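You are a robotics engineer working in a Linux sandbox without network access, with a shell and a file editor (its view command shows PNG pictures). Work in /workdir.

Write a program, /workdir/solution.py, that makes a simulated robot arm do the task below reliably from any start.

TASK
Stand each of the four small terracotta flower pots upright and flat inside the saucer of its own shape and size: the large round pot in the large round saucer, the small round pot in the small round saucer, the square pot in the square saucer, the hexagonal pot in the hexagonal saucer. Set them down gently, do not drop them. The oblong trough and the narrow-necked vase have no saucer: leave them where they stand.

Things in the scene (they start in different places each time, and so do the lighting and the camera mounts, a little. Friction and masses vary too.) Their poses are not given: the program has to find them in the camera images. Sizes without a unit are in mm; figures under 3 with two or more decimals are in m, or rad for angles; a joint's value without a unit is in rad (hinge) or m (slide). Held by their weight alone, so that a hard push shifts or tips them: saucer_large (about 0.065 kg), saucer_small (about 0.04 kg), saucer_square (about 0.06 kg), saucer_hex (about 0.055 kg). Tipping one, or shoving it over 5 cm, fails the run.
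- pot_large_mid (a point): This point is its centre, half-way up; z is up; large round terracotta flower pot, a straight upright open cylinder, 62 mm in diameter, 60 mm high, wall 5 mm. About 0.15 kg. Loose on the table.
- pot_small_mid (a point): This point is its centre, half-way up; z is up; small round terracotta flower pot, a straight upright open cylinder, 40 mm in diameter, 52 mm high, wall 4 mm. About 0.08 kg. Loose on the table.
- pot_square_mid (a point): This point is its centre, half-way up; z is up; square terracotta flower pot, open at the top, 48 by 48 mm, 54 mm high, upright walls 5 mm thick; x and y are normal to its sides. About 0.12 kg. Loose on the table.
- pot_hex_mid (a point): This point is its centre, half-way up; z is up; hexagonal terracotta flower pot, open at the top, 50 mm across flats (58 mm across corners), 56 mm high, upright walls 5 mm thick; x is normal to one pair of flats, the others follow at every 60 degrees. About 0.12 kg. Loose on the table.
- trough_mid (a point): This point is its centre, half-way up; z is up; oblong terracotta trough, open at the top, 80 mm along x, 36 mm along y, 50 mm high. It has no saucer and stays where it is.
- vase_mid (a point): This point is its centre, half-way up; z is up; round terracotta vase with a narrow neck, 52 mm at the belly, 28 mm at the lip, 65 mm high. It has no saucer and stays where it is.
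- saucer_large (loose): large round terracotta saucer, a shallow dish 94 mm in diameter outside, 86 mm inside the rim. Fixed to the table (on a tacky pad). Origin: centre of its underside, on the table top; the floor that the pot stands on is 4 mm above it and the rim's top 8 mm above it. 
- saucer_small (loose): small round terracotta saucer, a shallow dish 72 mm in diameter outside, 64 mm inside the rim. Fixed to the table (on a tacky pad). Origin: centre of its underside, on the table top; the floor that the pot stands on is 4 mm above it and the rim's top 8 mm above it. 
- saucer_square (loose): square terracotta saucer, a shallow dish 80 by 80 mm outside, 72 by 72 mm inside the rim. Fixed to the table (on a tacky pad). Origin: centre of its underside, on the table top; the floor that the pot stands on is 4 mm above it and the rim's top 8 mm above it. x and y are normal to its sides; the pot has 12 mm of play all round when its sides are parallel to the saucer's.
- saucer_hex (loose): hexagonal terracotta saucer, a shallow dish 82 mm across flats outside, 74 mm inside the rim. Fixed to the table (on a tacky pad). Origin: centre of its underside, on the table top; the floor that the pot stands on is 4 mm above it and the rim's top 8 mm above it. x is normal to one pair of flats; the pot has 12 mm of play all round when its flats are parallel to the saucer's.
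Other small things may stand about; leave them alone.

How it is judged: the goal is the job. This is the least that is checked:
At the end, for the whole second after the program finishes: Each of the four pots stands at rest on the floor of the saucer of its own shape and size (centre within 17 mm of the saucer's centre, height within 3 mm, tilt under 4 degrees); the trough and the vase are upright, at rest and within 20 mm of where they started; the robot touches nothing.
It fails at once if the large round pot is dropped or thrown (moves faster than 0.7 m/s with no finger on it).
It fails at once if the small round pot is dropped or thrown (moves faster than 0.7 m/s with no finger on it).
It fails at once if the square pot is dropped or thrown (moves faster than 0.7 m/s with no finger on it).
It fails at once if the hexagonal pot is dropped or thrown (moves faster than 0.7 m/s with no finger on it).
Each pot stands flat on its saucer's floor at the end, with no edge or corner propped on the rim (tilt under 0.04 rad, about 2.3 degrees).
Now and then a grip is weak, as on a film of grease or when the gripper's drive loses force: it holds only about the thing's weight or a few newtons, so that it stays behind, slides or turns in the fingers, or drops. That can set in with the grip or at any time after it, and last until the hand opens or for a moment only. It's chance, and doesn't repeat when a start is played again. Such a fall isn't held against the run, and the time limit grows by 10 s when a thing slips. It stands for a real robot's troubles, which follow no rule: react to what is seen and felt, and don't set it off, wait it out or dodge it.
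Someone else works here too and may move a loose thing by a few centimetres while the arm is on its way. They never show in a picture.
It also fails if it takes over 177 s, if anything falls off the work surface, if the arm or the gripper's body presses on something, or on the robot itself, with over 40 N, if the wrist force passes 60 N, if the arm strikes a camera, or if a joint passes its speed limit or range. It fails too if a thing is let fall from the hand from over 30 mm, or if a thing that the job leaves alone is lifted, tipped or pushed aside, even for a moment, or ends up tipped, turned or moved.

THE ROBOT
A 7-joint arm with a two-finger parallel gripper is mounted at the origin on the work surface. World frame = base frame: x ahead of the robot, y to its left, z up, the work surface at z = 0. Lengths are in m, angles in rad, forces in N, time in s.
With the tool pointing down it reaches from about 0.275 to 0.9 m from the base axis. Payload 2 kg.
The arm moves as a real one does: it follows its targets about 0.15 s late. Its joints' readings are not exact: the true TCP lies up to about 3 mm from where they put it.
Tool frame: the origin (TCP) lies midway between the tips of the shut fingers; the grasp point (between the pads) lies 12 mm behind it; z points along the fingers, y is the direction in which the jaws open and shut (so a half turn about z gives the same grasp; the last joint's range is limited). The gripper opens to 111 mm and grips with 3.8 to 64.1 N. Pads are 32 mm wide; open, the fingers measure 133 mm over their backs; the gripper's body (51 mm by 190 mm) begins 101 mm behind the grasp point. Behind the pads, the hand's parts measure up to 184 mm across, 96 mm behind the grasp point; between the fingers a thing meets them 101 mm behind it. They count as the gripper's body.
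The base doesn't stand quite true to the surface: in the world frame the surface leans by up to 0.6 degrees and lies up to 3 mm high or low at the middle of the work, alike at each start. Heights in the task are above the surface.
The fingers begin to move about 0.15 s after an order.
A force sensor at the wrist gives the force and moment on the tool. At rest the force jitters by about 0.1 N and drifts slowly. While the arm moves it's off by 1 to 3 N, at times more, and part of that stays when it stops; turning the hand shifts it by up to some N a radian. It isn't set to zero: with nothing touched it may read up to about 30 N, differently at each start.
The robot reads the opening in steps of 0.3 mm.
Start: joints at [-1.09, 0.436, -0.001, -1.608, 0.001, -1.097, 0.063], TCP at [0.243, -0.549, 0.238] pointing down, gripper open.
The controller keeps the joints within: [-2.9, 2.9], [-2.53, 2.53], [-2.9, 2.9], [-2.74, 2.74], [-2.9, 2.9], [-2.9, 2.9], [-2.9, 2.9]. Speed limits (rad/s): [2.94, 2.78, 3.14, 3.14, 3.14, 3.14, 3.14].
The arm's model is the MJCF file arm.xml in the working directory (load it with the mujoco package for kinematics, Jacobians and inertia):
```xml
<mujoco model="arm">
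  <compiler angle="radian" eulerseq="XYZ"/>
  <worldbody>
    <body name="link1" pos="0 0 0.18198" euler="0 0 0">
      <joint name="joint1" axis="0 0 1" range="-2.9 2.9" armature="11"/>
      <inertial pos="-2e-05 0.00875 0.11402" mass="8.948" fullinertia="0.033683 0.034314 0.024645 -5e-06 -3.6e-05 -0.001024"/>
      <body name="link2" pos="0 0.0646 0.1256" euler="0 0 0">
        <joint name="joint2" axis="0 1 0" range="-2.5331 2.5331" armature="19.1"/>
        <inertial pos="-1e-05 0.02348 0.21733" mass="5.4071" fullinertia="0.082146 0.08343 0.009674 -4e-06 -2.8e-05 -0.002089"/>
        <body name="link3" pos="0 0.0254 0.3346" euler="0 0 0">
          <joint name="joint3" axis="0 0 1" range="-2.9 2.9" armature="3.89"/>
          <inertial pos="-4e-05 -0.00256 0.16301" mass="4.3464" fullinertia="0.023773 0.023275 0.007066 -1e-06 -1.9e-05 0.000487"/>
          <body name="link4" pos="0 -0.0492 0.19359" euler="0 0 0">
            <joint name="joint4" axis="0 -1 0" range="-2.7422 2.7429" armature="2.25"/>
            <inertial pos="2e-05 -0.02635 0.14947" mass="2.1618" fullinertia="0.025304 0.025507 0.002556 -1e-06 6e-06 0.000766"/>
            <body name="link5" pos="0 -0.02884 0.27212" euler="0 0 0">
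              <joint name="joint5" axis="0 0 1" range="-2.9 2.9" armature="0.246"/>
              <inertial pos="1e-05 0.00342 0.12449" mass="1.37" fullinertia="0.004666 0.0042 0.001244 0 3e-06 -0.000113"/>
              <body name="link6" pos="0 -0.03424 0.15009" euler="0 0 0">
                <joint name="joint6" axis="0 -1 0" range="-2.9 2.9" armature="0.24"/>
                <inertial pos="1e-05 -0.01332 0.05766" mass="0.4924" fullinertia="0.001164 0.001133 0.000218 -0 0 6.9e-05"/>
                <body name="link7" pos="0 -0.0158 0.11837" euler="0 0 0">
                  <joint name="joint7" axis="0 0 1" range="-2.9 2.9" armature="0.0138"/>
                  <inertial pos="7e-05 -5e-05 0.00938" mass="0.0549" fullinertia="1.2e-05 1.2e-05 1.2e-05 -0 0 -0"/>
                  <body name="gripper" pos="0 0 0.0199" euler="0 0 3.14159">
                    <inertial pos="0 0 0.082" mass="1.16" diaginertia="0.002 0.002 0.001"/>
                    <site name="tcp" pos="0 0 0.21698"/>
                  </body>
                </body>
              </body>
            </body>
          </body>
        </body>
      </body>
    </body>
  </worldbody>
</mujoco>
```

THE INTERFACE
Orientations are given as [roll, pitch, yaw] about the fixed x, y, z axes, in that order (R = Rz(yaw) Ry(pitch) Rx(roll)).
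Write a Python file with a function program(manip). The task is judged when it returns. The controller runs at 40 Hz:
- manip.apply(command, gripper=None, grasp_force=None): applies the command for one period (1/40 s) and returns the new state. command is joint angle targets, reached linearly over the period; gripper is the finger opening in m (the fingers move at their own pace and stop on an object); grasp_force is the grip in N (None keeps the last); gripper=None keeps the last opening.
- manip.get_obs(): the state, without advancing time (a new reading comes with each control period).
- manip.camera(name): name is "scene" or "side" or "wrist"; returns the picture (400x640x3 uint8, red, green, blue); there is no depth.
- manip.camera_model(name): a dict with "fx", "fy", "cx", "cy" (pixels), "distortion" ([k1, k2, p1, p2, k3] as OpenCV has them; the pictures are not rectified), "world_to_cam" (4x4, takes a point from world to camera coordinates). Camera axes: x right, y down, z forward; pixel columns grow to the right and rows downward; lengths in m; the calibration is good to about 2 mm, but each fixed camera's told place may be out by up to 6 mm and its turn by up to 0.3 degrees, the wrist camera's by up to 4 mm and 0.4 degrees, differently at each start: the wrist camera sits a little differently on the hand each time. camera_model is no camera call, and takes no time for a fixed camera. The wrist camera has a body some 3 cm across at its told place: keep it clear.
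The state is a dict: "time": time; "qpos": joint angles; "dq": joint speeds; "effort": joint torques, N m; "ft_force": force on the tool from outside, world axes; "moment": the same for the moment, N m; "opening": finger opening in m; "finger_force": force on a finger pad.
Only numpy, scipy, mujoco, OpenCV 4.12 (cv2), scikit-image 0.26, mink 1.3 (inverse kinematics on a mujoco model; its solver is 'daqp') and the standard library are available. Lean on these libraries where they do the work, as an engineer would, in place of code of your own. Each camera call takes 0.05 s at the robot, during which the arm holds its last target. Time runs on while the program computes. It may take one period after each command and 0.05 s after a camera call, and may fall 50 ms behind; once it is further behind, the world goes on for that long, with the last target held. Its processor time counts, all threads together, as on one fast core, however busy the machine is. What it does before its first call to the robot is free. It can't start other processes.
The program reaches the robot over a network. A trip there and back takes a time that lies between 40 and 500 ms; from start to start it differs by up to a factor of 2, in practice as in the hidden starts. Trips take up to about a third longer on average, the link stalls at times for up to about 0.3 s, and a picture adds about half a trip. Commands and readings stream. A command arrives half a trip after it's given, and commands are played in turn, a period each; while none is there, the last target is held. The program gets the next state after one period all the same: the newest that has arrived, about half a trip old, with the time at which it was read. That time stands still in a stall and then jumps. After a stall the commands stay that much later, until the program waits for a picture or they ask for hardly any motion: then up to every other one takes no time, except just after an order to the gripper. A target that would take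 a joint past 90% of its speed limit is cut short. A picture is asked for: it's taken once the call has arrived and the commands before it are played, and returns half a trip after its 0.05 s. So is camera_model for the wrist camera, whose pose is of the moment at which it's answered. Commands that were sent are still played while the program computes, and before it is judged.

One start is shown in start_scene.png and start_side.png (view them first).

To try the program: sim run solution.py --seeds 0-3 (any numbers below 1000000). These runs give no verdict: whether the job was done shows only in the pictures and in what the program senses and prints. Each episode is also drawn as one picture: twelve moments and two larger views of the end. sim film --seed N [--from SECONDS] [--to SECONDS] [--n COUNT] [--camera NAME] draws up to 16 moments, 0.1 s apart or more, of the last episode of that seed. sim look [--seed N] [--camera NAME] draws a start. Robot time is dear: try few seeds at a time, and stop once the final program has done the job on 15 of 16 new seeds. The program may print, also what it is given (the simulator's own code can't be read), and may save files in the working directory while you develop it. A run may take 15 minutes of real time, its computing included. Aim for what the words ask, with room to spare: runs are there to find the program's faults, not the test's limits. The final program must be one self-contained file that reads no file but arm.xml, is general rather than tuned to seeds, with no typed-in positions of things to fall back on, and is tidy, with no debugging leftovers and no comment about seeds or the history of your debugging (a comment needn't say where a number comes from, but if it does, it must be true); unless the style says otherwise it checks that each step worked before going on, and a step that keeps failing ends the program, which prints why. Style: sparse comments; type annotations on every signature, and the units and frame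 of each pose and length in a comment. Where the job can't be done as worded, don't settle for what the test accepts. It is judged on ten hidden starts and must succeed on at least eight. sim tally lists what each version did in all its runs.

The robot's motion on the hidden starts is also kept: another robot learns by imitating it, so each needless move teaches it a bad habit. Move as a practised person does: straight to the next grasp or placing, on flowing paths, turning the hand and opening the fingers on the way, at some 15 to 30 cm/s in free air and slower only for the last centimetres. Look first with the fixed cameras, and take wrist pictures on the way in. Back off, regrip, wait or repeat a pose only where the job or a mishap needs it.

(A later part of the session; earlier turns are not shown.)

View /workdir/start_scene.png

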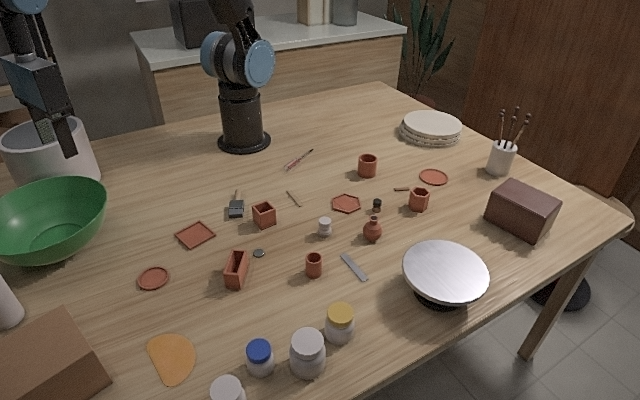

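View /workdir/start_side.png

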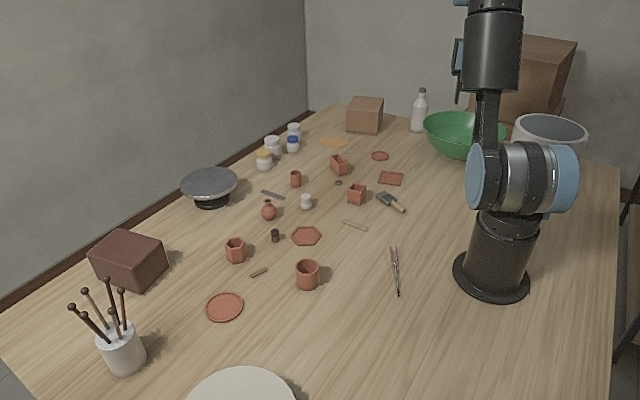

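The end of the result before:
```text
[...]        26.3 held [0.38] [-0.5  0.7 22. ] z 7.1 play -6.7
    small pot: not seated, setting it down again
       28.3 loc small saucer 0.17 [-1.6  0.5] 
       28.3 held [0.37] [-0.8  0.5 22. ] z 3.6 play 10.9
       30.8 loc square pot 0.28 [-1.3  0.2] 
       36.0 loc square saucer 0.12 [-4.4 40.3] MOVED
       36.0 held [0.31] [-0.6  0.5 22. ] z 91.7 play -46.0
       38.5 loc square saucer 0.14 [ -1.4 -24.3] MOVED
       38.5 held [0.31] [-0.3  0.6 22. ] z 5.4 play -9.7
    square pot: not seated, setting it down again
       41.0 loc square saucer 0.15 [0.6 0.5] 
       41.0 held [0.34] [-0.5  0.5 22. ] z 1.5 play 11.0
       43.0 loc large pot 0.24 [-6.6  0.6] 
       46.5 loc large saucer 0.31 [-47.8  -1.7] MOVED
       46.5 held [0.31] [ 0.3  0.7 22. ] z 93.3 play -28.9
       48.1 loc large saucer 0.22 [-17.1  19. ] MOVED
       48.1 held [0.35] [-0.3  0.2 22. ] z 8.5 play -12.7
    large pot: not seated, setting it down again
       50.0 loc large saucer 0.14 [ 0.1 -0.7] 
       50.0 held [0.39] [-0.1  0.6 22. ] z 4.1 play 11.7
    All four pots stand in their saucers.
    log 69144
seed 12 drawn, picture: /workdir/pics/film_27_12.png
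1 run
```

```bash
cd /workdir; python dev/t.py 38479 44.8 48 3; python dev/w.py 46629 dev/o.png; sim film --seed 11 --from 6 --to 9.3 --n 12 --camera side
```

View /workdir/dev/o.png

View /workdir/pics/film_26_11.png

```text
44.833 [509.1 439.3  28.5] 22.0 [ 1.7 -0.7  0.4] None 74.0 0.0
44.908 [509.1 439.3  24.5] 22.0 [ 1.2 -0.7 -0.4] None 74.0 0.0
44.983 [509.2 439.5  22.6] 22.0 [ 0.4 -0.6 -0.6] None 74.0 0.0
45.058 [509.5 439.7  22.3] 22.0 [ 0.6 -0.7  0.2] None 74.0 0.0
45.133 [509.7 439.9  22.3] 22.0 [ 0.7 -0.3  0.1] None 72.8 0.0
45.208 [509.7 439.9  22.3] 22.0 [ 0.3 -0.5  0.1] None 58.3 0.0
45.283 [509.8 440.   22.3] 22.0 [-1.   0.   0.1] None 39.4 9.9
45.358 [509.8 440.   22.3] 22.1 [ 0.4 -0.3  1.3] None 39.4 9.0
45.433 [509.8 440.   22.3] 22.8 [ 0.3 -0.3  1.3] None 39.4 9.0
45.508 [509.8 439.9  22.3] 25.6 [ 1.1 -0.5  0.7] None 39.1 3.8
45.583 [509.8 439.9  22.3] 31.8 [ 0.6 -0.3  0.2] None 39.1 3.4
45.658 [509.7 439.8  22.3] 41.8 [ 1.  -0.1  0.1] None 39.1 3.4
45.733 [508.8 438.9  23.7] 54.8 [ 0.3 -0.7 -1.1] None 39.1 3.4
45.808 [508.  438.1  28.6] 69.4 [-0.2 -0.1 -1.2] None 39.1 3.4
45.883 [508.1 438.3  38. ] 83.8 [-0.9 -0.2 -1.1] None 39.1 3.4
45.958 [508.8 438.9  51.2] 96.3 [0.1 0.2 1.2] None 37.5 0.1
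46.033 [509.7 439.7  66.5] 106.0 [ 0.8 -0.8  2.1] None 8.5 0.0
46.108 [510.2 439.9  81.6] 108.6 [ 0.4 -1.3 -0.8] None 1.9 0.0
46.183 [511.5 438.1  94.9] 108.3 [ 0.3 -1.3 -0.3] None 0.6 0.0
46.258 [513.7 434.5 104.8] 106.9 [-0.1 -1.   1.4] None 1.6 0.0
46.333 [515.7 431.5 109.5] 103.8 [ 0.9 -1.5  1.6] 0.042 16.4 0.0
46.408 [516.  430.1 109.6] 99.7 [ 0.8 -1.   0.7] None 36.5 0.0
46.483 [515.5 430.1 108. ] 95.7 [ 0.4 -1.   1. ] None 58.0 0.0
46.558 [514.8 431.3 104.9] 93.1 [ 0.6 -0.7  0.5] None 70.6 0.0
46.633 [513.5 433.1 100.6] 92.1 [ 0.7 -0.8 -0. ] None 63.6 0.0
46.708 [511.8 434.6  96.2] 92.0 [ 1.2 -1.   0.4] None 47.9 0.0
47.008 [510.4 436.7  91.4] 91.8 [ 0.6 -0.7  0.2] None 0.9 0.0
47.083 [510.5 436.7  91.4] 90.7 [ 0.5 -0.7  0.1] None 0.6 0.0
47.158 [510.5 436.7  91.4] 87.9 [ 0.6 -0.5  0.1] None 0.6 0.0
47.225 [510.5 436.9  91.4] 82.9 [ 0.4 -0.4  0.3] None 0.6 0.0
47.308 [510.5 437.2  91. ] 75.9 [ 0.3 -0.5  0.4] None 0.6 0.0
47.383 [510.4 437.8  89.5] 67.5 [ 0.6 -0.3  0.5] None 0.6 0.0
47.458 [509.8 438.5  85.4] 58.6 [-0.5 -0.4  1.2] None 0.6 0.0
47.533 [508.7 439.1  78.6] 49.6 [ 1.1 -0.7  0.3] None 0.6 0.0
47.600 [507.7 439.3  70.8] 40.9 [ 1.2 -0.2 -0.4] None 0.6 0.0
47.683 [506.8 439.5  60.3] 33.3 [-0.2 -0.3  1.1] None 0.6 0.0
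picture: /workdir/pics/part_0_11.png
```

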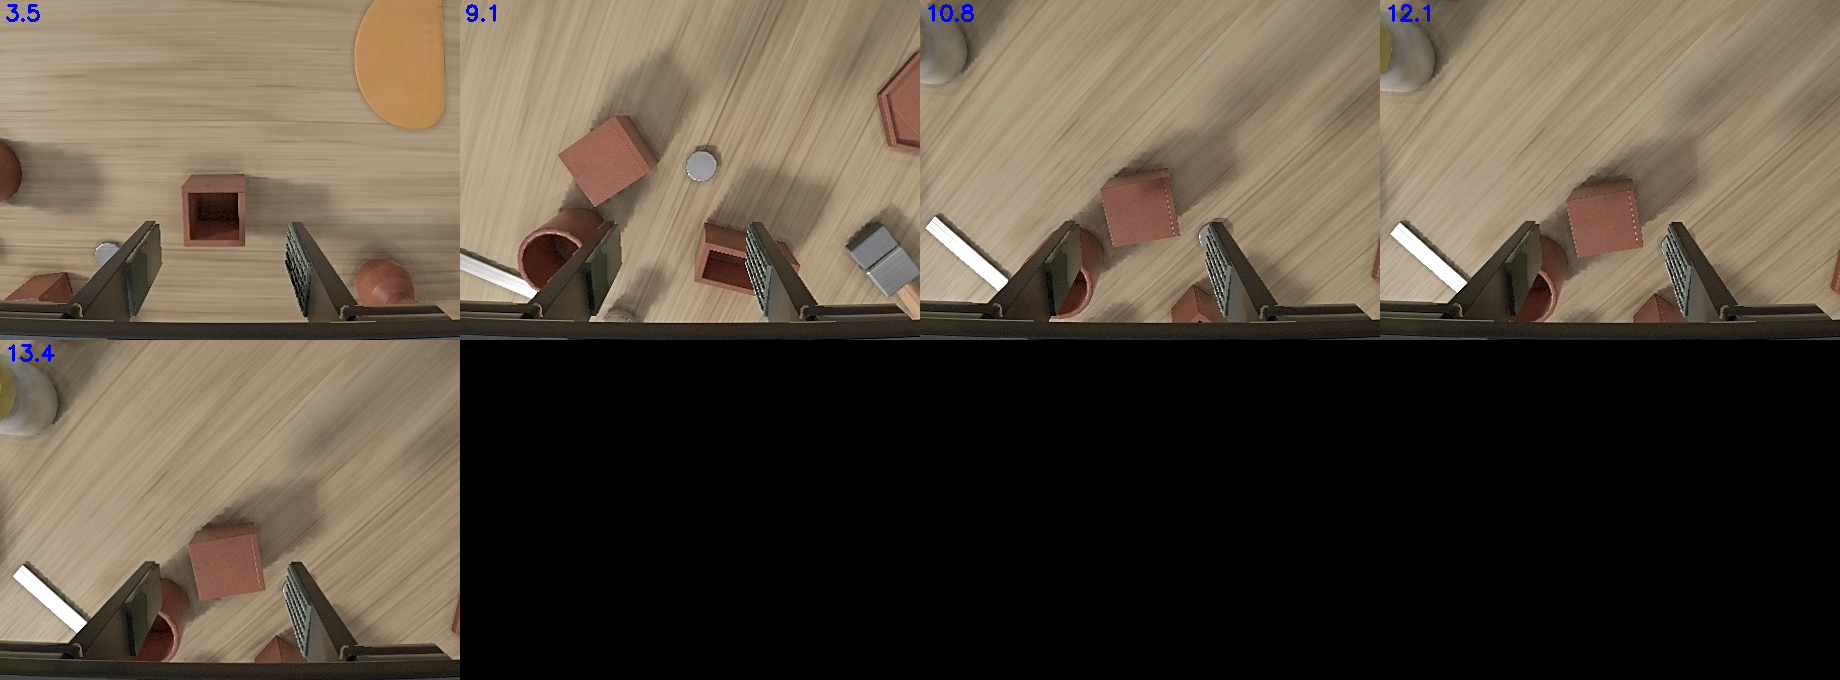

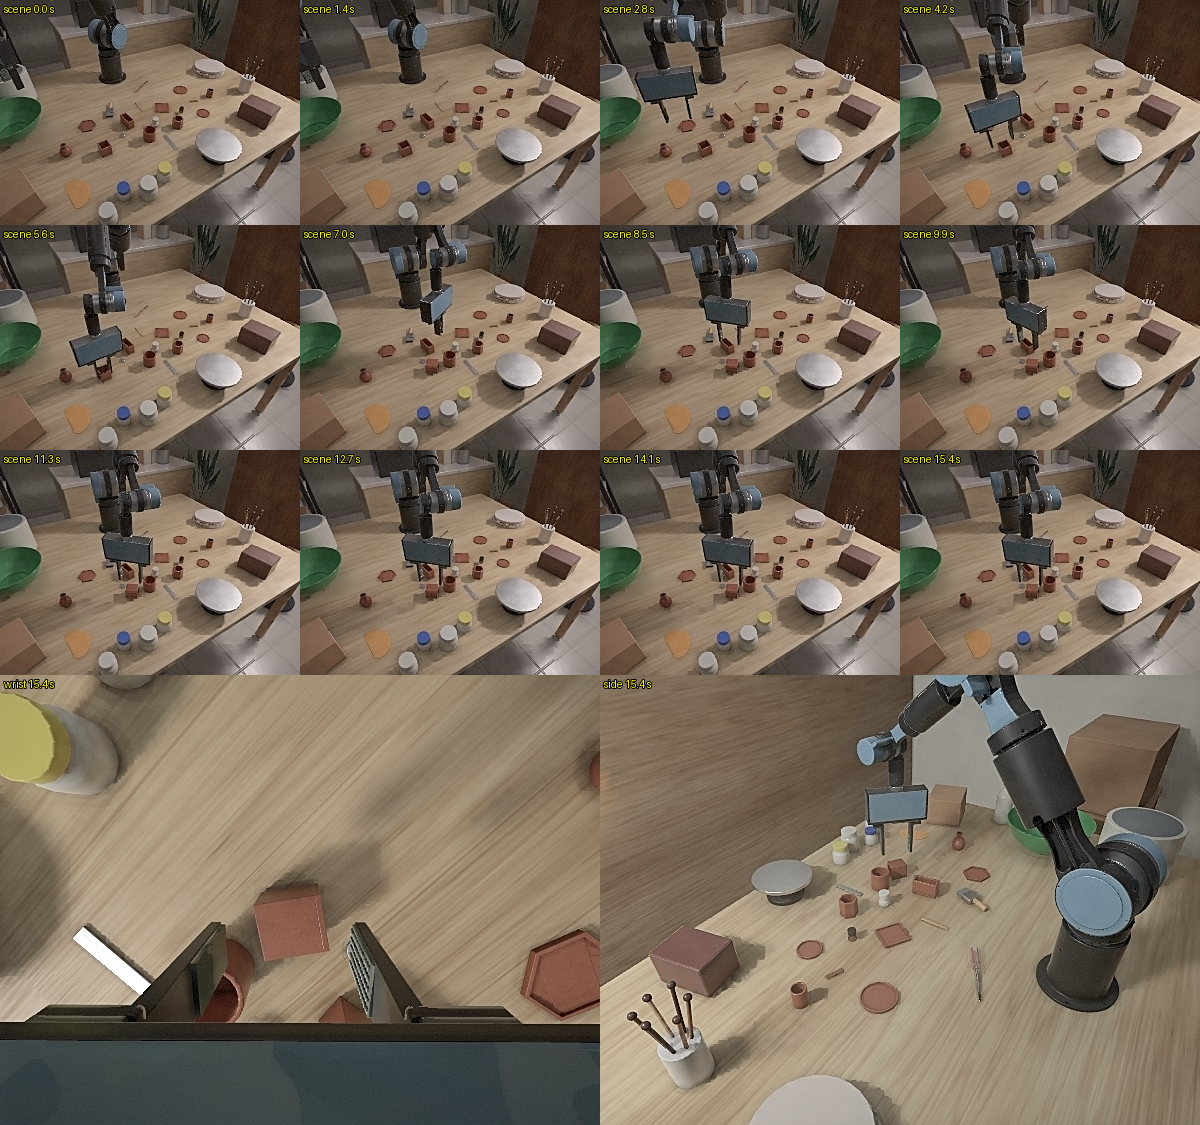

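```bash
cd /workdir; PYTHONPATH=dev python - <<'E'
from ed import *
rep("GOOD_FIT, POOR_FIT = 0.42, 0.56","GOOD_FIT, POOR_FIT = 0.34, 0.55")
rep("        self.arm.travel(hover)\n        self.arm.await_opening(pot.width)\n","        self.arm.travel(hover)\n")
rep("        arm.move([(above, CAREFUL)","        arm.await_opening(pot.width + JAW_ROOM - 0.003)\n        arm.move([(above, CAREFUL)")
rep('''        while self.state["time"] < deadline:
            self.step(self.target)
            if done():
                return True
        return False
''','''        while not done():
            if self.state["time"] > deadline:
                return False
            self.step(self.target)
        return True
''')
rep("notes where it was last held","notes where it should have landed")
rep("""            self.things[pot] = pose_at(at_height(self.arm.pose()[:3, 3], 0.0), yaw_of(self.arm.pose()) + np.pi / 2)
""","""            hand = self.arm.pose()
            ahead = (hand[:3, 3] + self.arm.target[:3, 3]) / 2
            self.things[pot] = pose_at(at_height(ahead, 0.0), yaw_of(hand) + np.pi / 2)
""")
rep("""                while True:
                    tries[pot] += 1
                    if tries[pot] > MAX_TRIES:
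                        raise Mishap(f"the {pot.name} is not in its saucer after {MAX_TRIES} tries")
                    if self.attempt(pot):
                        break
""","""                placed = False
                while not placed:
                    if tries[pot] == MAX_TRIES:
                        raise Mishap(f"the {pot.name} is not in its saucer after {MAX_TRIES} tries")
                    tries[pot] += 1
                    placed = self.attempt(pot)
""")
rep("MAX_TRIES = 5","MAX_TRIES = 6")
save()
E
awk 'length>118{print FNR": "length}' solution.py; sed -n '135,$p' solution.py
```

```text
339: 119
399: 121
525: 121
612: 128
615: 120

def sample(image: Array, pixels: Array) -> Array:
    grid = pixels.reshape(-1, pixels.shape[-2], 2).astype(np.float32)
    values = cv2.remap(image, grid, None, cv2.INTER_LINEAR, borderMode=cv2.BORDER_REPLICATE)
    return values.reshape(pixels.shape[:-1] + image.shape[2:])


class View:
    """One picture, prepared for fitting terracotta shapes to it."""

    def __init__(self, picture: Array, model: dict[str, Any], edge_level: float = 0.42) -> None:
        self.matrix = np.array([[model["fx"], 0, model["cx"]], [0, model["fy"], model["cy"]], [0, 0, 1]])
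        self.world_to_cam = np.asarray(model["world_to_cam"])
        self.rgb = cv2.undistort(picture, self.matrix, np.asarray(model["distortion"])).astype(np.float32)
        self.brightness = cv2.GaussianBlur(np.log(cv2.cvtColor(self.rgb, cv2.COLOR_RGB2GRAY) + 20), (0, 0), 0.8)
        self.hidden = np.zeros(picture.shape[:2], np.uint8)

        # Redness is near zero for wood, greys and shadows alike.
        red, green, blue = cv2.split(self.rgb)
        warm, yellow = (red - green)[::4, ::4], (green - blue)[::4, ::4]
        wood = (warm > 0) & (yellow > 8) & (warm < 1.6 * yellow)
        ratio = np.median(warm[wood] / yellow[wood]) if wood.any() else 1.0
        redness = cv2.GaussianBlur((red - green - ratio * np.abs(green - blue)) / (red + 15), (0, 0), 0.6)
        level = edge_level * np.clip(cv2.dilate(cv2.blur(redness, (3, 3)), np.ones((7, 7))), 0.15, 0.32)
        mask = (cv2.resize(redness - level, None, fx=2, fy=2) > 0).astype(np.uint8)
        fine = cv2.distanceTransform(1 - mask, cv2.DIST_L2, 3) - cv2.distanceTransform(mask, cv2.DIST_L2, 3)
        # Pixels to the terracotta's edge, negative inside; the field adds its gradient.
        self.distance = cv2.resize(fine + mask - 0.5, None, fx=0.5, fy=0.5, interpolation=cv2.INTER_AREA) / 2
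        self.field = cv2.merge([self.distance, *(cv2.Sobel(self.distance, -1, x, 1 - x) / 8 for x in (1, 0))])

    def project(self, points: Array) -> Array:
        rays = transform(self.matrix @ self.world_to_cam[:3], points)
        return rays[..., :2] / np.maximum(rays[..., 2:], 1e-3)

    def on_plane(self, pixel: Array, point: Array, normal: Array = UP) -> Array:
        """Where (m, world) the pixel's line of sight meets the plane through `point` (m, world)."""
        cam = np.linalg.inv(self.world_to_cam)
        ray = cam[:3, :3] @ np.linalg.solve(self.matrix, [*pixel, 1])
        return cam[:3, 3] + ray * ((point - cam[:3, 3]) @ normal) / (ray @ normal)

    def hide(self, corners: Array) -> None:
        """Note that the convex body with these corners (m, world) blocks the view."""
        cv2.fillConvexPoly(self.hidden, cv2.convexHull(self.project(corners).round().astype(np.int32)), 1)

    def outline(self, corners: Array, count: int = 64) -> tuple[Array, Array]:
        """Points (m, world) along a convex body's silhouette, and its outward normals in the picture."""
        pixels = self.project(corners)
        loop = cv2.convexHull(pixels.astype(np.float32), returnPoints=False)[:, 0]
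        loop = np.append(loop, loop[0])
        edges = np.diff(pixels[loop], axis=0)
        lengths = np.hypot(*edges.T) + 1e-9
        ends = np.cumsum(lengths)
        along = (np.arange(count) + 0.5) * ends[-1] / count
        edge = np.searchsorted(ends, along)
        rest = ((ends[edge] - along) / lengths[edge])[:, None]
        points = rest * corners[loop[edge]] + (1 - rest) * corners[loop[edge + 1]]
        return points, edges[edge, ::-1] * [1, -1] / lengths[edge, None]

    def align(self, shape: Shape, poses: list[Array]) -> tuple[Array, Array]:
        """Pull each pose's silhouette onto the nearest terracotta: misfits (0 to 1) and shifts (pixels)."""
        points, normals = map(np.array, zip(*(self.outline(transform(pose, shape.corners)) for pose in poses)))
        pixels = self.project(points)
        jacobian = np.dstack([normals, np.ones(normals.shape[:2])])
        moves = np.zeros((len(poses), 1, 3))  # pixels: a shift, and a little growth to allow for blur
        for scale in (8, 5, 3, 2, 1.5, 1, 1):
            field = sample(self.field, pixels + moves[..., :2] + moves[..., 2:] * normals)
            facing = (field[..., 1:] * normals).sum(-1) > 0.3
            weights = facing / (1 + (field[..., 0] ** 2 + 0.3 * moves[..., 2] ** 2) / scale ** 2)
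            weighted = (jacobian * weights[..., None]).mT
            spring = np.diag([0, 0, 20 * scale ** 2])
            moves -= np.linalg.solve(weighted @ jacobian + spring + 0.1 * np.eye(3),
                                     weighted @ field[..., :1] + spring @ moves.mT).mT
        return 1 - weights.mean(1), moves[:, 0, :2]

    def misfit(self, shape: Shape, pose: Array, offsets: Array, scale: float = 1.5) -> Array:
        """Misfit (0 to 1) of the pose under each offset (m, world), tolerant to `scale` pixels."""
        points, normals = self.outline(transform(pose, shape.corners))
        pixels = self.project(points + offsets[:, None])
        distance = sample(self.distance, pixels)
        # An edge within terracotta may be an overlap, so it counts for less than one out on the wood.
        cost = np.where(distance > 0, 1, 0.65) * distance ** 2 / (distance ** 2 + scale ** 2)
        seen = sample(self.hidden, pixels) == 0
        cost = ((cost * seen).sum(1) + 4) / (seen.sum(1) + 4)
        if shape not in SAUCER_OF:
            return cost
        # The rim shows a pot even against a saucer.
        inner, outer = (self.contrast(transform(pose, ring(shape.sides, width, shape.height)), offsets, scale)
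                        for width in (shape.width - 2 * shape.wall, shape.width))
        rim = 0.7 / (1 + np.maximum(inner, 0) / 0.08) + 0.3 / (1 + np.abs(outer) / 0.08)
        return (cost + rim.mean(1)) / 2

    def contrast(self, corners: Array, offsets: Array, scale: float) -> Array:
        """Outward rise in log brightness along a polygon (m, world) under each offset (m, world)."""
        points, normals = self.outline(corners)
        pixels, step = self.project(points + offsets[:, None]), 0.7 * scale * normals
        return sample(self.brightness, pixels + step) - sample(self.brightness, pixels - step)

    def fit(self, shape: Shape, poses: list[Array], offsets: Array) -> tuple[float, Array]:
        """Least misfit near the upright `poses` under the offsets (m, world), and its pose.

        The height is free, to take up the camera's error, so trust only the top's line of sight.
        """
        costs = np.array([self.misfit(shape, pose, offsets, 3.0) for pose in poses])
        index, offset = np.unravel_index(costs.argmin(), costs.shape)
        point, yaw = poses[index][:3, 3] + offsets[offset], yaw_of(poses[index])

        def nudged(steps: Array) -> Array:
            return pose_at(point + 0.002 * steps[:3], yaw + 0.06 * steps[3:].sum())

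        size = 4 if len(poses) > 1 else 3
        simplex = np.eye(size + 1, size, -1)
        best = optimize.minimize(lambda steps: self.misfit(shape, nudged(steps), np.zeros((1, 3)))[0],
                                 simplex[0], method="Nelder-Mead", bounds=[(-4, 4)] * size,
                                 options={"initial_simplex": simplex, "xatol": 0.2, "fatol": 0.01, "maxfev": 100})
        return float(best.fun), nudged(best.x)

    def locate(self, shape: Shape, near: Array, radius: float) -> tuple[float, Array]:
        """Least misfit of the upright shape within `radius` (m) of the pose `near`, and its pose."""
        offsets = level_offsets(radius, 0.003)
        core = self.project(transform(near, ring(8, 0.75 * shape.width, shape.height)) + offsets[:, None])
        red, hidden = sample(self.distance, core) < 1, sample(self.hidden, core) > 0
        likely = ((red | hidden).sum(1) >= 7) & (red & ~hidden).any(1)
        if not likely.any():
            return 1.0, near
        misfit, pose = self.fit(shape, [pose_at(near[:3, 3], yaw) for yaw in shape.yaws()], offsets[likely])
        top = shape.height * UP
        return misfit, pose_at(self.on_plane(self.project(pose[:3, 3] + top), near[:3, 3] + top) - top, yaw_of(pose))

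    def not_wood(self) -> Array:
        rgb = cv2.blur(self.rgb, (3, 3)) + 8
        tint = np.log(rgb[..., :2] / rgb[..., 1:])
        table = self.project(TABLE[::6, ::6].reshape(-1, 3))
        wood_tint, wood_green = np.median(sample(tint, table), 0), np.median(sample(rgb, table)[:, 1])
        odd = np.linalg.norm(tint - wood_tint, axis=-1) > 0.4 * np.linalg.norm(wood_tint)
        return (odd | (rgb[..., 1] < 0.55 * wood_green)).astype(np.uint8)


def find_sites(views: list[View]) -> list[Array]:
    """Points (m, world) within reach where every view shows terracotta."""
    reach = np.linalg.norm(TABLE, axis=-1)
    red = np.all([sample(view.distance, view.project(TABLE + 0.006 * UP)) < 0.8 for view in views], 0)
    room = ndimage.distance_transform_edt(red & (reach > 0.25) & (reach < 0.92)) * CELL
    peaks = peak_local_max(ndimage.gaussian_filter(room, 1.5), min_distance=10, threshold_abs=0.005, num_peaks=20)
    return [TABLE[i, j] for i, j in peaks]


def fit_site(views: list[View], shape: Shape, site: Array) -> tuple[float, Array]:
    """Misfit and pose of the shape at `site` (m, world); the views may disagree by their mounting errors."""
    yaws = shape.yaws()
    misfits, shifts = zip(*(view.align(shape, [pose_at(site, yaw) for yaw in yaws]) for view in views))
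    misfit = np.mean(misfits, 0)
    best = misfit.argmin()
    middle = site + shape.height / 2 * UP
    moves = [view.on_plane(view.project(middle) + shift[best], middle) for view, shift in zip(views, shifts)] - middle
    stray = max(0.0, np.linalg.norm(moves, axis=1).max() - 0.025)
    return misfit[best] + 10 * stray, pose_at(site + moves.mean(0), yaws[best])


def survey(views: list[View]) -> dict[Shape, Array]:
    """The pose of each terracotta thing."""
    sites = find_sites(views)
    if len(sites) < len(SHAPES):
        raise Mishap(f"only {len(sites)} of the {len(SHAPES)} terracotta things are in sight")
    fits = [[fit_site(views, shape, site) for site in sites] for shape in SHAPES]
    rows, columns = optimize.linear_sum_assignment([[misfit for misfit, _ in row] for row in fits])
    return {SHAPES[i]: fits[i][j][1] for i, j in zip(rows, columns)}


def find_clutter(views: list[View], things: dict[Shape, Array]) -> Array:
    """Points (m, world) of the surface on which something other than the terracotta stands."""
    points = TABLE[np.all([sample(view.not_wood(), view.project(TABLE + 0.03 * UP)) for view in views], 0)]
    return points[KDTree([pose[:3, 3] for pose in things.values()]).query(points)[0] > 0.065]


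class Arm:
    def __init__(self, manip: Any) -> None:
        model = mujoco.MjModel.from_xml_path("arm.xml")
        self.commanded, self.measured = mink.Configuration(model), mink.Configuration(model)
        self.reach = mink.FrameTask("tcp", "site", position_cost=1.0, orientation_cost=0.5)
        self.elbow_up = mink.PostureTask(model, [0, 0, 0.02, 0, 0, 0, 0])
        self.elbow_up.set_target(np.zeros(model.nq))
        self.limits = [mink.ConfigurationLimit(model, min_distance_from_limits=0.05)]
        self.manip = manip
        self.state = manip.get_obs()
        self.commanded.update(self.state["qpos"])
        self.target = self.pose()
        self.order: dict[str, float] = {}
        self.order_sent = self.order
        self.order_height = 0.0  # m, world z
        self.lens = manip.camera_model("wrist")
        self.tool_to_cam = self.lens["world_to_cam"] @ self.target

    def pose(self) -> Array:
        self.measured.update(self.state["qpos"])
        return self.measured.get_transform_frame_to_world("tcp", "site").as_matrix()

    def set_jaws(self, opening: float, above: float = -np.inf) -> None:
        """Order an opening (m); it goes out with the first step whose world z (m) is over `above`."""
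        self.order, self.order_height = {"gripper": opening, "grasp_force": GRIP}, above

    def step(self, pose: Array) -> None:
        self.target = pose
        self.reach.set_target(mink.SE3.from_matrix(pose))
        for _ in range(2):
            rate = mink.solve_ik(self.commanded, [self.reach, self.elbow_up], PERIOD, "daqp", 1e-6, limits=self.limits)
            self.commanded.integrate_inplace(rate, PERIOD)
        order = {}
        if self.order != self.order_sent and pose[2, 3] > self.order_height:
            order = self.order_sent = self.order
        self.state = self.manip.apply(self.commanded.q, **order)

    def wait_for(self, done: Callable[[], bool], timeout: float = 1.5) -> bool:
        deadline = self.state["time"] + timeout
        while not done():
            if self.state["time"] > deadline:
                return False
            self.step(self.target)
        return True

    def await_opening(self, opening: float) -> None:
        """Make sure that the fingers are more than `opening` (m) apart."""
        if not self.wait_for(lambda: self.state["opening"] > opening):
            raise Mishap("the fingers do not open")

    def plan(self, legs: list[Leg], attitude: Array, turning: tuple[int, int]) -> Array:
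        """One pose a period along the blended legs; legs[turning[0]:turning[1]] turn the hand to `attitude`."""
        points = np.array([self.target[:3, 3], *(point for point, _ in legs)])
        spans = np.linalg.norm(np.diff(points, axis=0), axis=1) / [speed for _, speed in legs] + 1e-3
        ends = Rotation.from_matrix([self.target[:3, :3], attitude[:3, :3]])
        turn_spans = spans[slice(*turning)]
        turn_spans *= max(1, (ends[0].inv() * ends[1]).magnitude() / TURN_RATE / turn_spans.sum())
        times = np.append(0, np.cumsum(spans))
        turned = np.interp(times, times[list(turning)], [0, 1])
        ticks = np.arange(4 - len(BLEND), times[-1] / PERIOD + len(BLEND) - 2) * PERIOD
        path = np.column_stack([np.convolve(np.interp(ticks, times, x), BLEND, "valid") for x in (*points.T, turned)])
        poses = np.tile(np.eye(4), (len(path), 1, 1))
        poses[:, :3, 3] = path[:, :3]
        poses[:, :3, :3] = Slerp([0, 1], ends)(path[:, 3].clip(0, 1)).as_matrix()
        return poses

    def move(self, legs: list[Leg], attitude: Array, turning: tuple[int, int] = (0, 1),
             stop: Callable[[], bool] | None = None) -> bool:
        """Follow the legs, braking once `stop` is true; tells whether it got to the end."""
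        calm = np.array(self.state["ft_force"])
        for pose in self.plan(legs, attitude, turning):
            stride = pose[:3, 3] - self.target[:3, 3]
            self.step(pose)
            if np.linalg.norm(self.state["ft_force"] - calm) > BUMP_FORCE:
                self.target = pose_at(0.004 * UP) @ self.pose()
                self.wait_for(lambda: np.linalg.norm(self.state["ft_force"] - calm) < 2 * TOUCH_FORCE)
                raise Mishap("the hand bumped into something")
            calm += 0.05 * (self.state["ft_force"] - calm)
< truncated lines 258-279 >
...Array:
        """Which points the wrist camera sees past the hand and the corners `load` (all m, tool frame)."""
        def flat(tool_points: Array) -> Array:
            rays = transform(self.tool_to_cam, tool_points)
            return rays[..., :2] / rays[..., 2:]

        return np.all([Delaunay(flat(part)).find_simplex(flat(points)) < 0 for part in (*self.hand_parts(), load)], 0)

    def look(self) -> View:
        picture = self.manip.camera("wrist")
        self.state = self.manip.get_obs()
        return View(picture, {**self.lens, "world_to_cam": self.tool_to_cam @ np.linalg.inv(self.pose())}, 0.52)

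    def hide_in(self, view: View) -> None:
        for part in self.hand_parts():
            view.hide(transform(self.pose(), part))


def jaw_yaws(shape: Shape, pose: Array) -> Array:
    """Hand yaws (rad) within the last joint's range that put the jaws square to the thing's flats."""
    count = shape.sides or 36
    yaws = yaw_of(pose) + np.pi / 2 + np.arange(count) * 2 * np.pi / count
    outward = bearing(pose[:3, 3])
    twists = wrap(yaws - outward)
    return outward + twists[np.abs(twists) < MAX_TWIST]


class Job:
    def __init__(self, manip: Any) -> None:
        self.manip = manip
        self.arm = Arm(manip)
        views = self.fixed_views()
        self.things = survey(views)  # last known poses
        self.clutter = find_clutter(views, self.things)
        self.held: Array | None = None  # pose of the pot in the fingers, tool frame
        self.height_doubt = 0.0  # m, how far off the expected touchdown height may be
        self.slide = 0.0  # m, how far the pot has been seen to slide down the pads

    def fixed_views(self) -> list[View]:
        return [View(self.manip.camera(name), self.manip.camera_model(name)) for name in ("scene", "side")]

    def run(self) -> None:
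        tries: Counter[Shape] = Counter()
        pending = list(SAUCER_OF)
        while pending:
            for pot in min(itertools.permutations(pending), key=self.idle_distance):
                placed = False
                while not placed:
                    if tries[pot] == MAX_TRIES:
                        raise Mishap(f"the {pot.name} is not in its saucer after {MAX_TRIES} tries")
                    tries[pot] += 1
                    placed = self.attempt(pot)
            self.arm.move([(at_height(self.arm.target[:3, 3], CLEAR_HEIGHT + 0.02), BRISK)], self.arm.target)
            views = [self.arm.look(), *self.fixed_views()]
            pending = [pot for pot in SAUCER_OF if not any(self.still_there(view, pot) for view in views)]
            for pot in pending:
                print(f"{pot.name}: not seen where it was put")

    def idle_distance(self, order: tuple[Shape, ...]) -> float:
        """Way (m) that the hand travels empty if it takes the pots in this order."""
        starts = [self.arm.target, *(self.things[SAUCER_OF[pot]] for pot in order)]
        return sum(gap(start, self.things[pot]) for start, pot in zip(starts, order))

    def still_there(self, view: View, pot: Shape) -> bool:
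        """Whether the outlines of pot and saucer lie on terracotta, give or take the camera's error."""
        points = np.vstack([view.outline(transform(self.things[shape], shape.corners))[0]
                            for shape in (pot, SAUCER_OF[pot])])
        distance = sample(view.distance, view.project(points + level_offsets(0.02, 0.002)[:, None]))
        return bool((distance > 1.5).mean(1).min() < 0.06)

    def attempt(self, pot: Shape) -> bool:
        try:
            if self.held is None:
                view = self.approach(pot)
                if self.already_seated(view, pot):
                    return True
                self.grasp(pot)
            self.carry(pot)
            self.set_down(pot)
            self.release(pot)
            if self.slide > 0.008:
                raise Mishap("it slid in the fingers, so it may have settled askew")
            return True
        except Mishap as mishap:
            print(f"{pot.name}: {mishap}")
            return False

    def find(self, view: View, shape: Shape) -> None:
        """Update the thing's pose from a wrist picture."""
        misfit, pose = view.locate(shape, self.things[shape], SEARCH_RADIUS)
        family = list(SAUCER_OF if shape in SAUCER_OF else SAUCER_OF.values())
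        others = [other for other in (*family, TROUGH, VASE) if other is not shape]
        if misfit > GOOD_FIT:
            if any(gap(pose, self.things[other]) < 0.03 for other in others):
                self.search(shape)
            fits = {other: view.locate(other, pose, 0.015) for other in family if other is not shape}
            rival = min(fits, key=lambda other: fits[other][0])
            if fits[rival][0] < min(GOOD_FIT, misfit - 0.1):
                self.things[shape], self.things[rival] = self.things[rival], fits[rival][1]
                raise Mishap(f"the {rival.name} was taken for the {shape.name}")
            if misfit > POOR_FIT:
                self.search(shape)
        self.things[shape] = pose

    def search(self, shape: Shape) -> NoReturn:
        """Seek a thing that the wrist camera has missed with the fixed cameras, for the next try."""
        views = self.fixed_views()
        others = [pose for other, pose in self.things.items() if other is not shape]
        fits = [fit_site(views, shape, site) for site in find_sites(views)
                if min(gap(pose_at(site), pose) for pose in others) > 0.035]
        misfit, pose = min(fits, key=lambda fit: fit[0], default=(1.0, None))
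        if misfit < 0.75:
            self.things[shape] = pose
        raise Mishap(f"the {shape.name} is not standing where it was expected")

    def crowding(self, pot: Shape, point: Array, yaws: Array) -> Array:
        """A cost for each hand yaw (rad) that brings the open fingers at `point` (m) near other things."""
        tall = [transform(self.things[shape], shape.corners) for shape in (*SAUCER_OF, TROUGH, VASE) if shape is not pot]
        obstacles = KDTree(np.vstack([self.clutter, *tall])[:, :2])
        back = (pot.width + JAW_ROOM) / 2 + 0.012
        fingers = np.array(list(itertools.product((-0.016, 0, 0.016), (-back, back), [0])))  # m, tool frame
        room = obstacles.query([transform(pose_at(point, yaw), fingers)[:, :2] for yaw in yaws])[0].min(1)
        return 4 * np.maximum(0, 1 - room / 0.03) ** 2

    def turn_cost(self, start: Array, start_yaw: Array | float, end: Array, end_yaw: Array) -> Array:
        """Cost of going between two points (m) and hand yaws (rad): mainly the last joint's travel."""
        start_twist, end_twist = wrap(start_yaw - bearing(start)), wrap(end_yaw - bearing(end))
        too_far = np.abs(end_twist + bearing(end) - start_twist - bearing(start)) > 3.0
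        return np.abs(end_twist - start_twist) + 0.5 * end_twist ** 2 + 100 * too_far

    def placing_costs(self, pot: Shape, start: Array, start_yaw: Array | float) -> tuple[Array, Array]:
        """Hand yaws (rad) at the saucer and their costs, coming from `start` (m) and `start_yaw` (rad)."""
        saucer = self.things[SAUCER_OF[pot]]
        yaws = jaw_yaws(pot, saucer)
        return yaws, self.turn_cost(start, start_yaw, saucer[:3, 3], yaws) + self.crowding(pot, saucer[:3, 3], yaws)

    def grasp_pose(self, pot: Shape) -> Array:
        hand, point = self.arm.target, self.things[pot][:3, 3]
        yaws = jaw_yaws(pot, self.things[pot])
        costs = (self.turn_cost(hand[:3, 3], yaw_of(hand), point, yaws) + self.crowding(pot, point, yaws)
                 + 0.8 * self.placing_costs(pot, point, yaws[:, None])[1].min(1))
        return pose_at(point + GRASP_HEIGHT * UP, yaws[costs.argmin()]) @ POINT_DOWN

    def approach(self, pot: Shape) -> View:
        """Bring the open hand nearly over the pot and locate it from there."""
        hover = self.grasp_pose(pot)
        back = self.arm.target[:3, 3] - hover[:3, 3]
        hover[:3, 3] = at_height(hover[:3, 3] + back * 0.012 / max(gap(hover, self.arm.target), 0.05), CLEAR_HEIGHT)
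        # The jaws keep their width until they are clear of what they have just let go.
        self.arm.set_jaws(pot.width + JAW_ROOM, above=CLEAR_HEIGHT - 0.005)
        self.arm.travel(hover)
        view = self.arm.look()
        self.arm.hide_in(view)
        self.find(view, pot)
        return view

    def already_seated(self, view: View, pot: Shape) -> bool:
        saucer = SAUCER_OF[pot]
        if gap(self.things[pot], self.things[saucer]) > 0.06:
            return False
        view.hide(transform(self.things[pot], pot.corners))
        self.find(view, saucer)
        self.things[pot][2, 3] = FLOOR
        return play(pot, self.things[pot], self.things[saucer]) > 0.006

    def grasp(self, pot: Shape) -> None:
        arm, hand = self.arm, self.grasp_pose(pot)
        above = at_height(hand[:3, 3], CLEAR_HEIGHT - 0.01)
        arm.await_opening(pot.width + JAW_ROOM - 0.003)
        arm.move([(above, CAREFUL), (hand[:3, 3], CAREFUL)], hand)
        arm.set_jaws(0.0)
        openings: dict[float, float] = {}  # m, by the time of the reading

        def shut() -> bool:
            openings[arm.state["time"]] = arm.state["opening"]
            recent = list(openings.values())[-3:]
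            return max(recent) < pot.width + JAW_ROOM - 0.003 and len(recent) == 3 and np.ptp(recent) < 0.0005

        if not arm.wait_for(shut) or abs(arm.state["opening"] - pot.width) > 0.004:
            opening = arm.state["opening"]
            self.release(pot)
            raise Mishap(f"the fingers shut to {1000 * opening:.0f} mm, which is not the pot's width")
        self.held = POINT_DOWN @ pose_at(-GRASP_HEIGHT * UP, np.pi / 2)
        self.height_doubt = 0.005 + 0.006 * gap(hand, self.things[SAUCER_OF[pot]])
        self.slide = 0.0

    def lost(self, pot: Shape) -> bool:
        """Whether the fingers have shut past the pot; notes where it should have landed."""
        if self.held is not None and self.arm.state["opening"] < pot.width - 0.008:
            self.held = None
            hand = self.arm.pose()
            ahead = (hand[:3, 3] + self.arm.target[:3, 3]) / 2
            self.things[pot] = pose_at(at_height(ahead, 0.0), yaw_of(hand) + np.pi / 2)
            self.arm.set_jaws(pot.width + JAW_ROOM, above=pot.height + 0.01)
        return self.held is None

    def check_grip(self, pot: Shape) -> None:
        if self.lost(pot):
            raise Mishap("it slipped out of the fingers")

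    def carry(self, pot: Shape) -> None:
        """Carry the pot to the point on the way to its saucer from which that shows past the pot."""
        saucer, here = SAUCER_OF[pot], self.arm.target[:3, 3]
        yaws, costs = self.placing_costs(pot, here, yaw_of(self.arm.target))
        hand = pose_at(at_height(self.things[saucer][:3, 3], CLEAR_HEIGHT + self.held[2, 3]), yaws[costs.argmin()]) @ POINT_DOWN
        offsets = level_offsets(0.09, 0.01)
        edge = transform(self.things[saucer], ring(12, saucer.width, saucer.height))
        seen = self.arm.sees(transform(np.linalg.inv(hand), edge - offsets[:, None]), transform(self.held, pot.corners))
        way = np.linalg.norm((hand[:3, 3] + offsets - here)[:, :2], axis=1) + 1.2 * np.linalg.norm(offsets, axis=1)
        hand[:3, 3] += offsets[np.argmin(way + np.maximum(0, 0.66 - seen.mean(1)))]
        self.arm.travel(hand, lambda: self.lost(pot))
        self.check_grip(pot)

    def inspect(self, pot: Shape, slack: tuple[float, float]) -> Array:
        """Locate the pot in the fingers and its saucer in one wrist picture; returns the pot's pose.

        A shift of the rim along tool x beyond the bounds `slack` (m) is read as a slide up or down the pads.
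        """
        view = self.arm.look()
        self.check_grip(pot)
        hand = self.arm.pose()
        expected = hand @ self.held
        slides = np.vstack([level_offsets(0.006, 0.003) + z * UP for z in np.arange(-0.03, 0.019, 0.006)])
        _, seen = view.fit(pot, [expected], slides)
        view.hide(transform(seen, pot.corners))
        self.arm.hide_in(view)
        rim, pixel = transform(expected, pot.height * UP), view.project(transform(seen, pot.height * UP))
        across = hand[:3, 0]
        shift = np.clip((view.on_plane(pixel, rim) - rim) @ across, *slack)
        pose = pose_at(view.on_plane(pixel, rim + shift * across, across) - rim) @ expected
        self.held = np.linalg.inv(hand) @ pose
        self.slide = max(self.slide, self.held[2, 3] - GRASP_HEIGHT)
        self.find(view, SAUCER_OF[pot])
        return pose

    def set_down(self, pot: Shape) -> None:
        self.inspect(pot, (-0.008, 0.0025))
        for _ in range(3):
            touched = self.lower(pot)
            pose = self.inspect(pot, (-0.001, 0.001))
            down = pose[2, 3] < FLOOR + (0.015 if touched else 0.005)
            if down and play(pot, pose, self.things[SAUCER_OF[pot]]) > 0.003:
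                self.things[pot] = pose_at(at_height(pose[:3, 3], FLOOR), yaw_of(pose))
                return
            print(f"{pot.name}: not seated, setting it down again")
        raise Mishap("it does not seat in its saucer")

    def lower(self, pot: Shape) -> bool:
        """Lower the pot onto the saucer's floor; tells whether the touch was felt."""
        arm, saucer = self.arm, self.things[SAUCER_OF[pot]]
        yaw = yaw_of(arm.target @ self.held)
        seat = pose_at(saucer[:3, 3] + FLOOR * UP, yaw + wrap(yaw_of(saucer) - yaw, pot.sides))
        hand = seat @ np.linalg.inv(self.held)
        here, goal = arm.target[:3, 3], hand[:3, 3]
        slow = goal + (self.height_doubt + min(self.slide, 0.005)) * UP
        if here[2] > goal[2] + 0.05:
            legs = [(goal + 0.05 * UP, BRISK)]
        else:
            legs = [(at_height(here, goal[2] + 0.025), CAREFUL), (goal + 0.025 * UP, CAREFUL)]
        turning = (len(legs) - 1, len(legs))
        legs += [(slow, 0.7 * CAREFUL), (goal - (self.height_doubt + 0.005) * UP, CREEP)]
        loads: list[float] = []  # N, upward

        def touched() -> bool:
            to_go = arm.pose()[2, 3] - slow[2]
            if to_go < 0.02:
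                loads.append(arm.state["ft_force"][2])
            return len(loads) > 4 and loads[-1] - np.median(loads[-16:]) > TOUCH_FORCE * (2 if to_go > 0 else 1)

        felt = not arm.move(legs, hand, turning, lambda: self.lost(pot) or touched())
        self.check_grip(pot)
        if felt:
            arm.step(pose_at((arm.pose()[2, 3] - arm.target[2, 3]) * UP) @ arm.target)
        return felt

    def release(self, pot: Shape) -> None:
        self.held = None
        self.arm.set_jaws(pot.width + JAW_ROOM)
        self.arm.await_opening(pot.width + 0.006)


def program(manip: Any) -> None:
    cv2.setNumThreads(1)
    try:
        Job(manip).run()
        print("All four pots stand in their saucers.")
    except Mishap as mishap:
        print(f"Giving up: {mishap}.")
```

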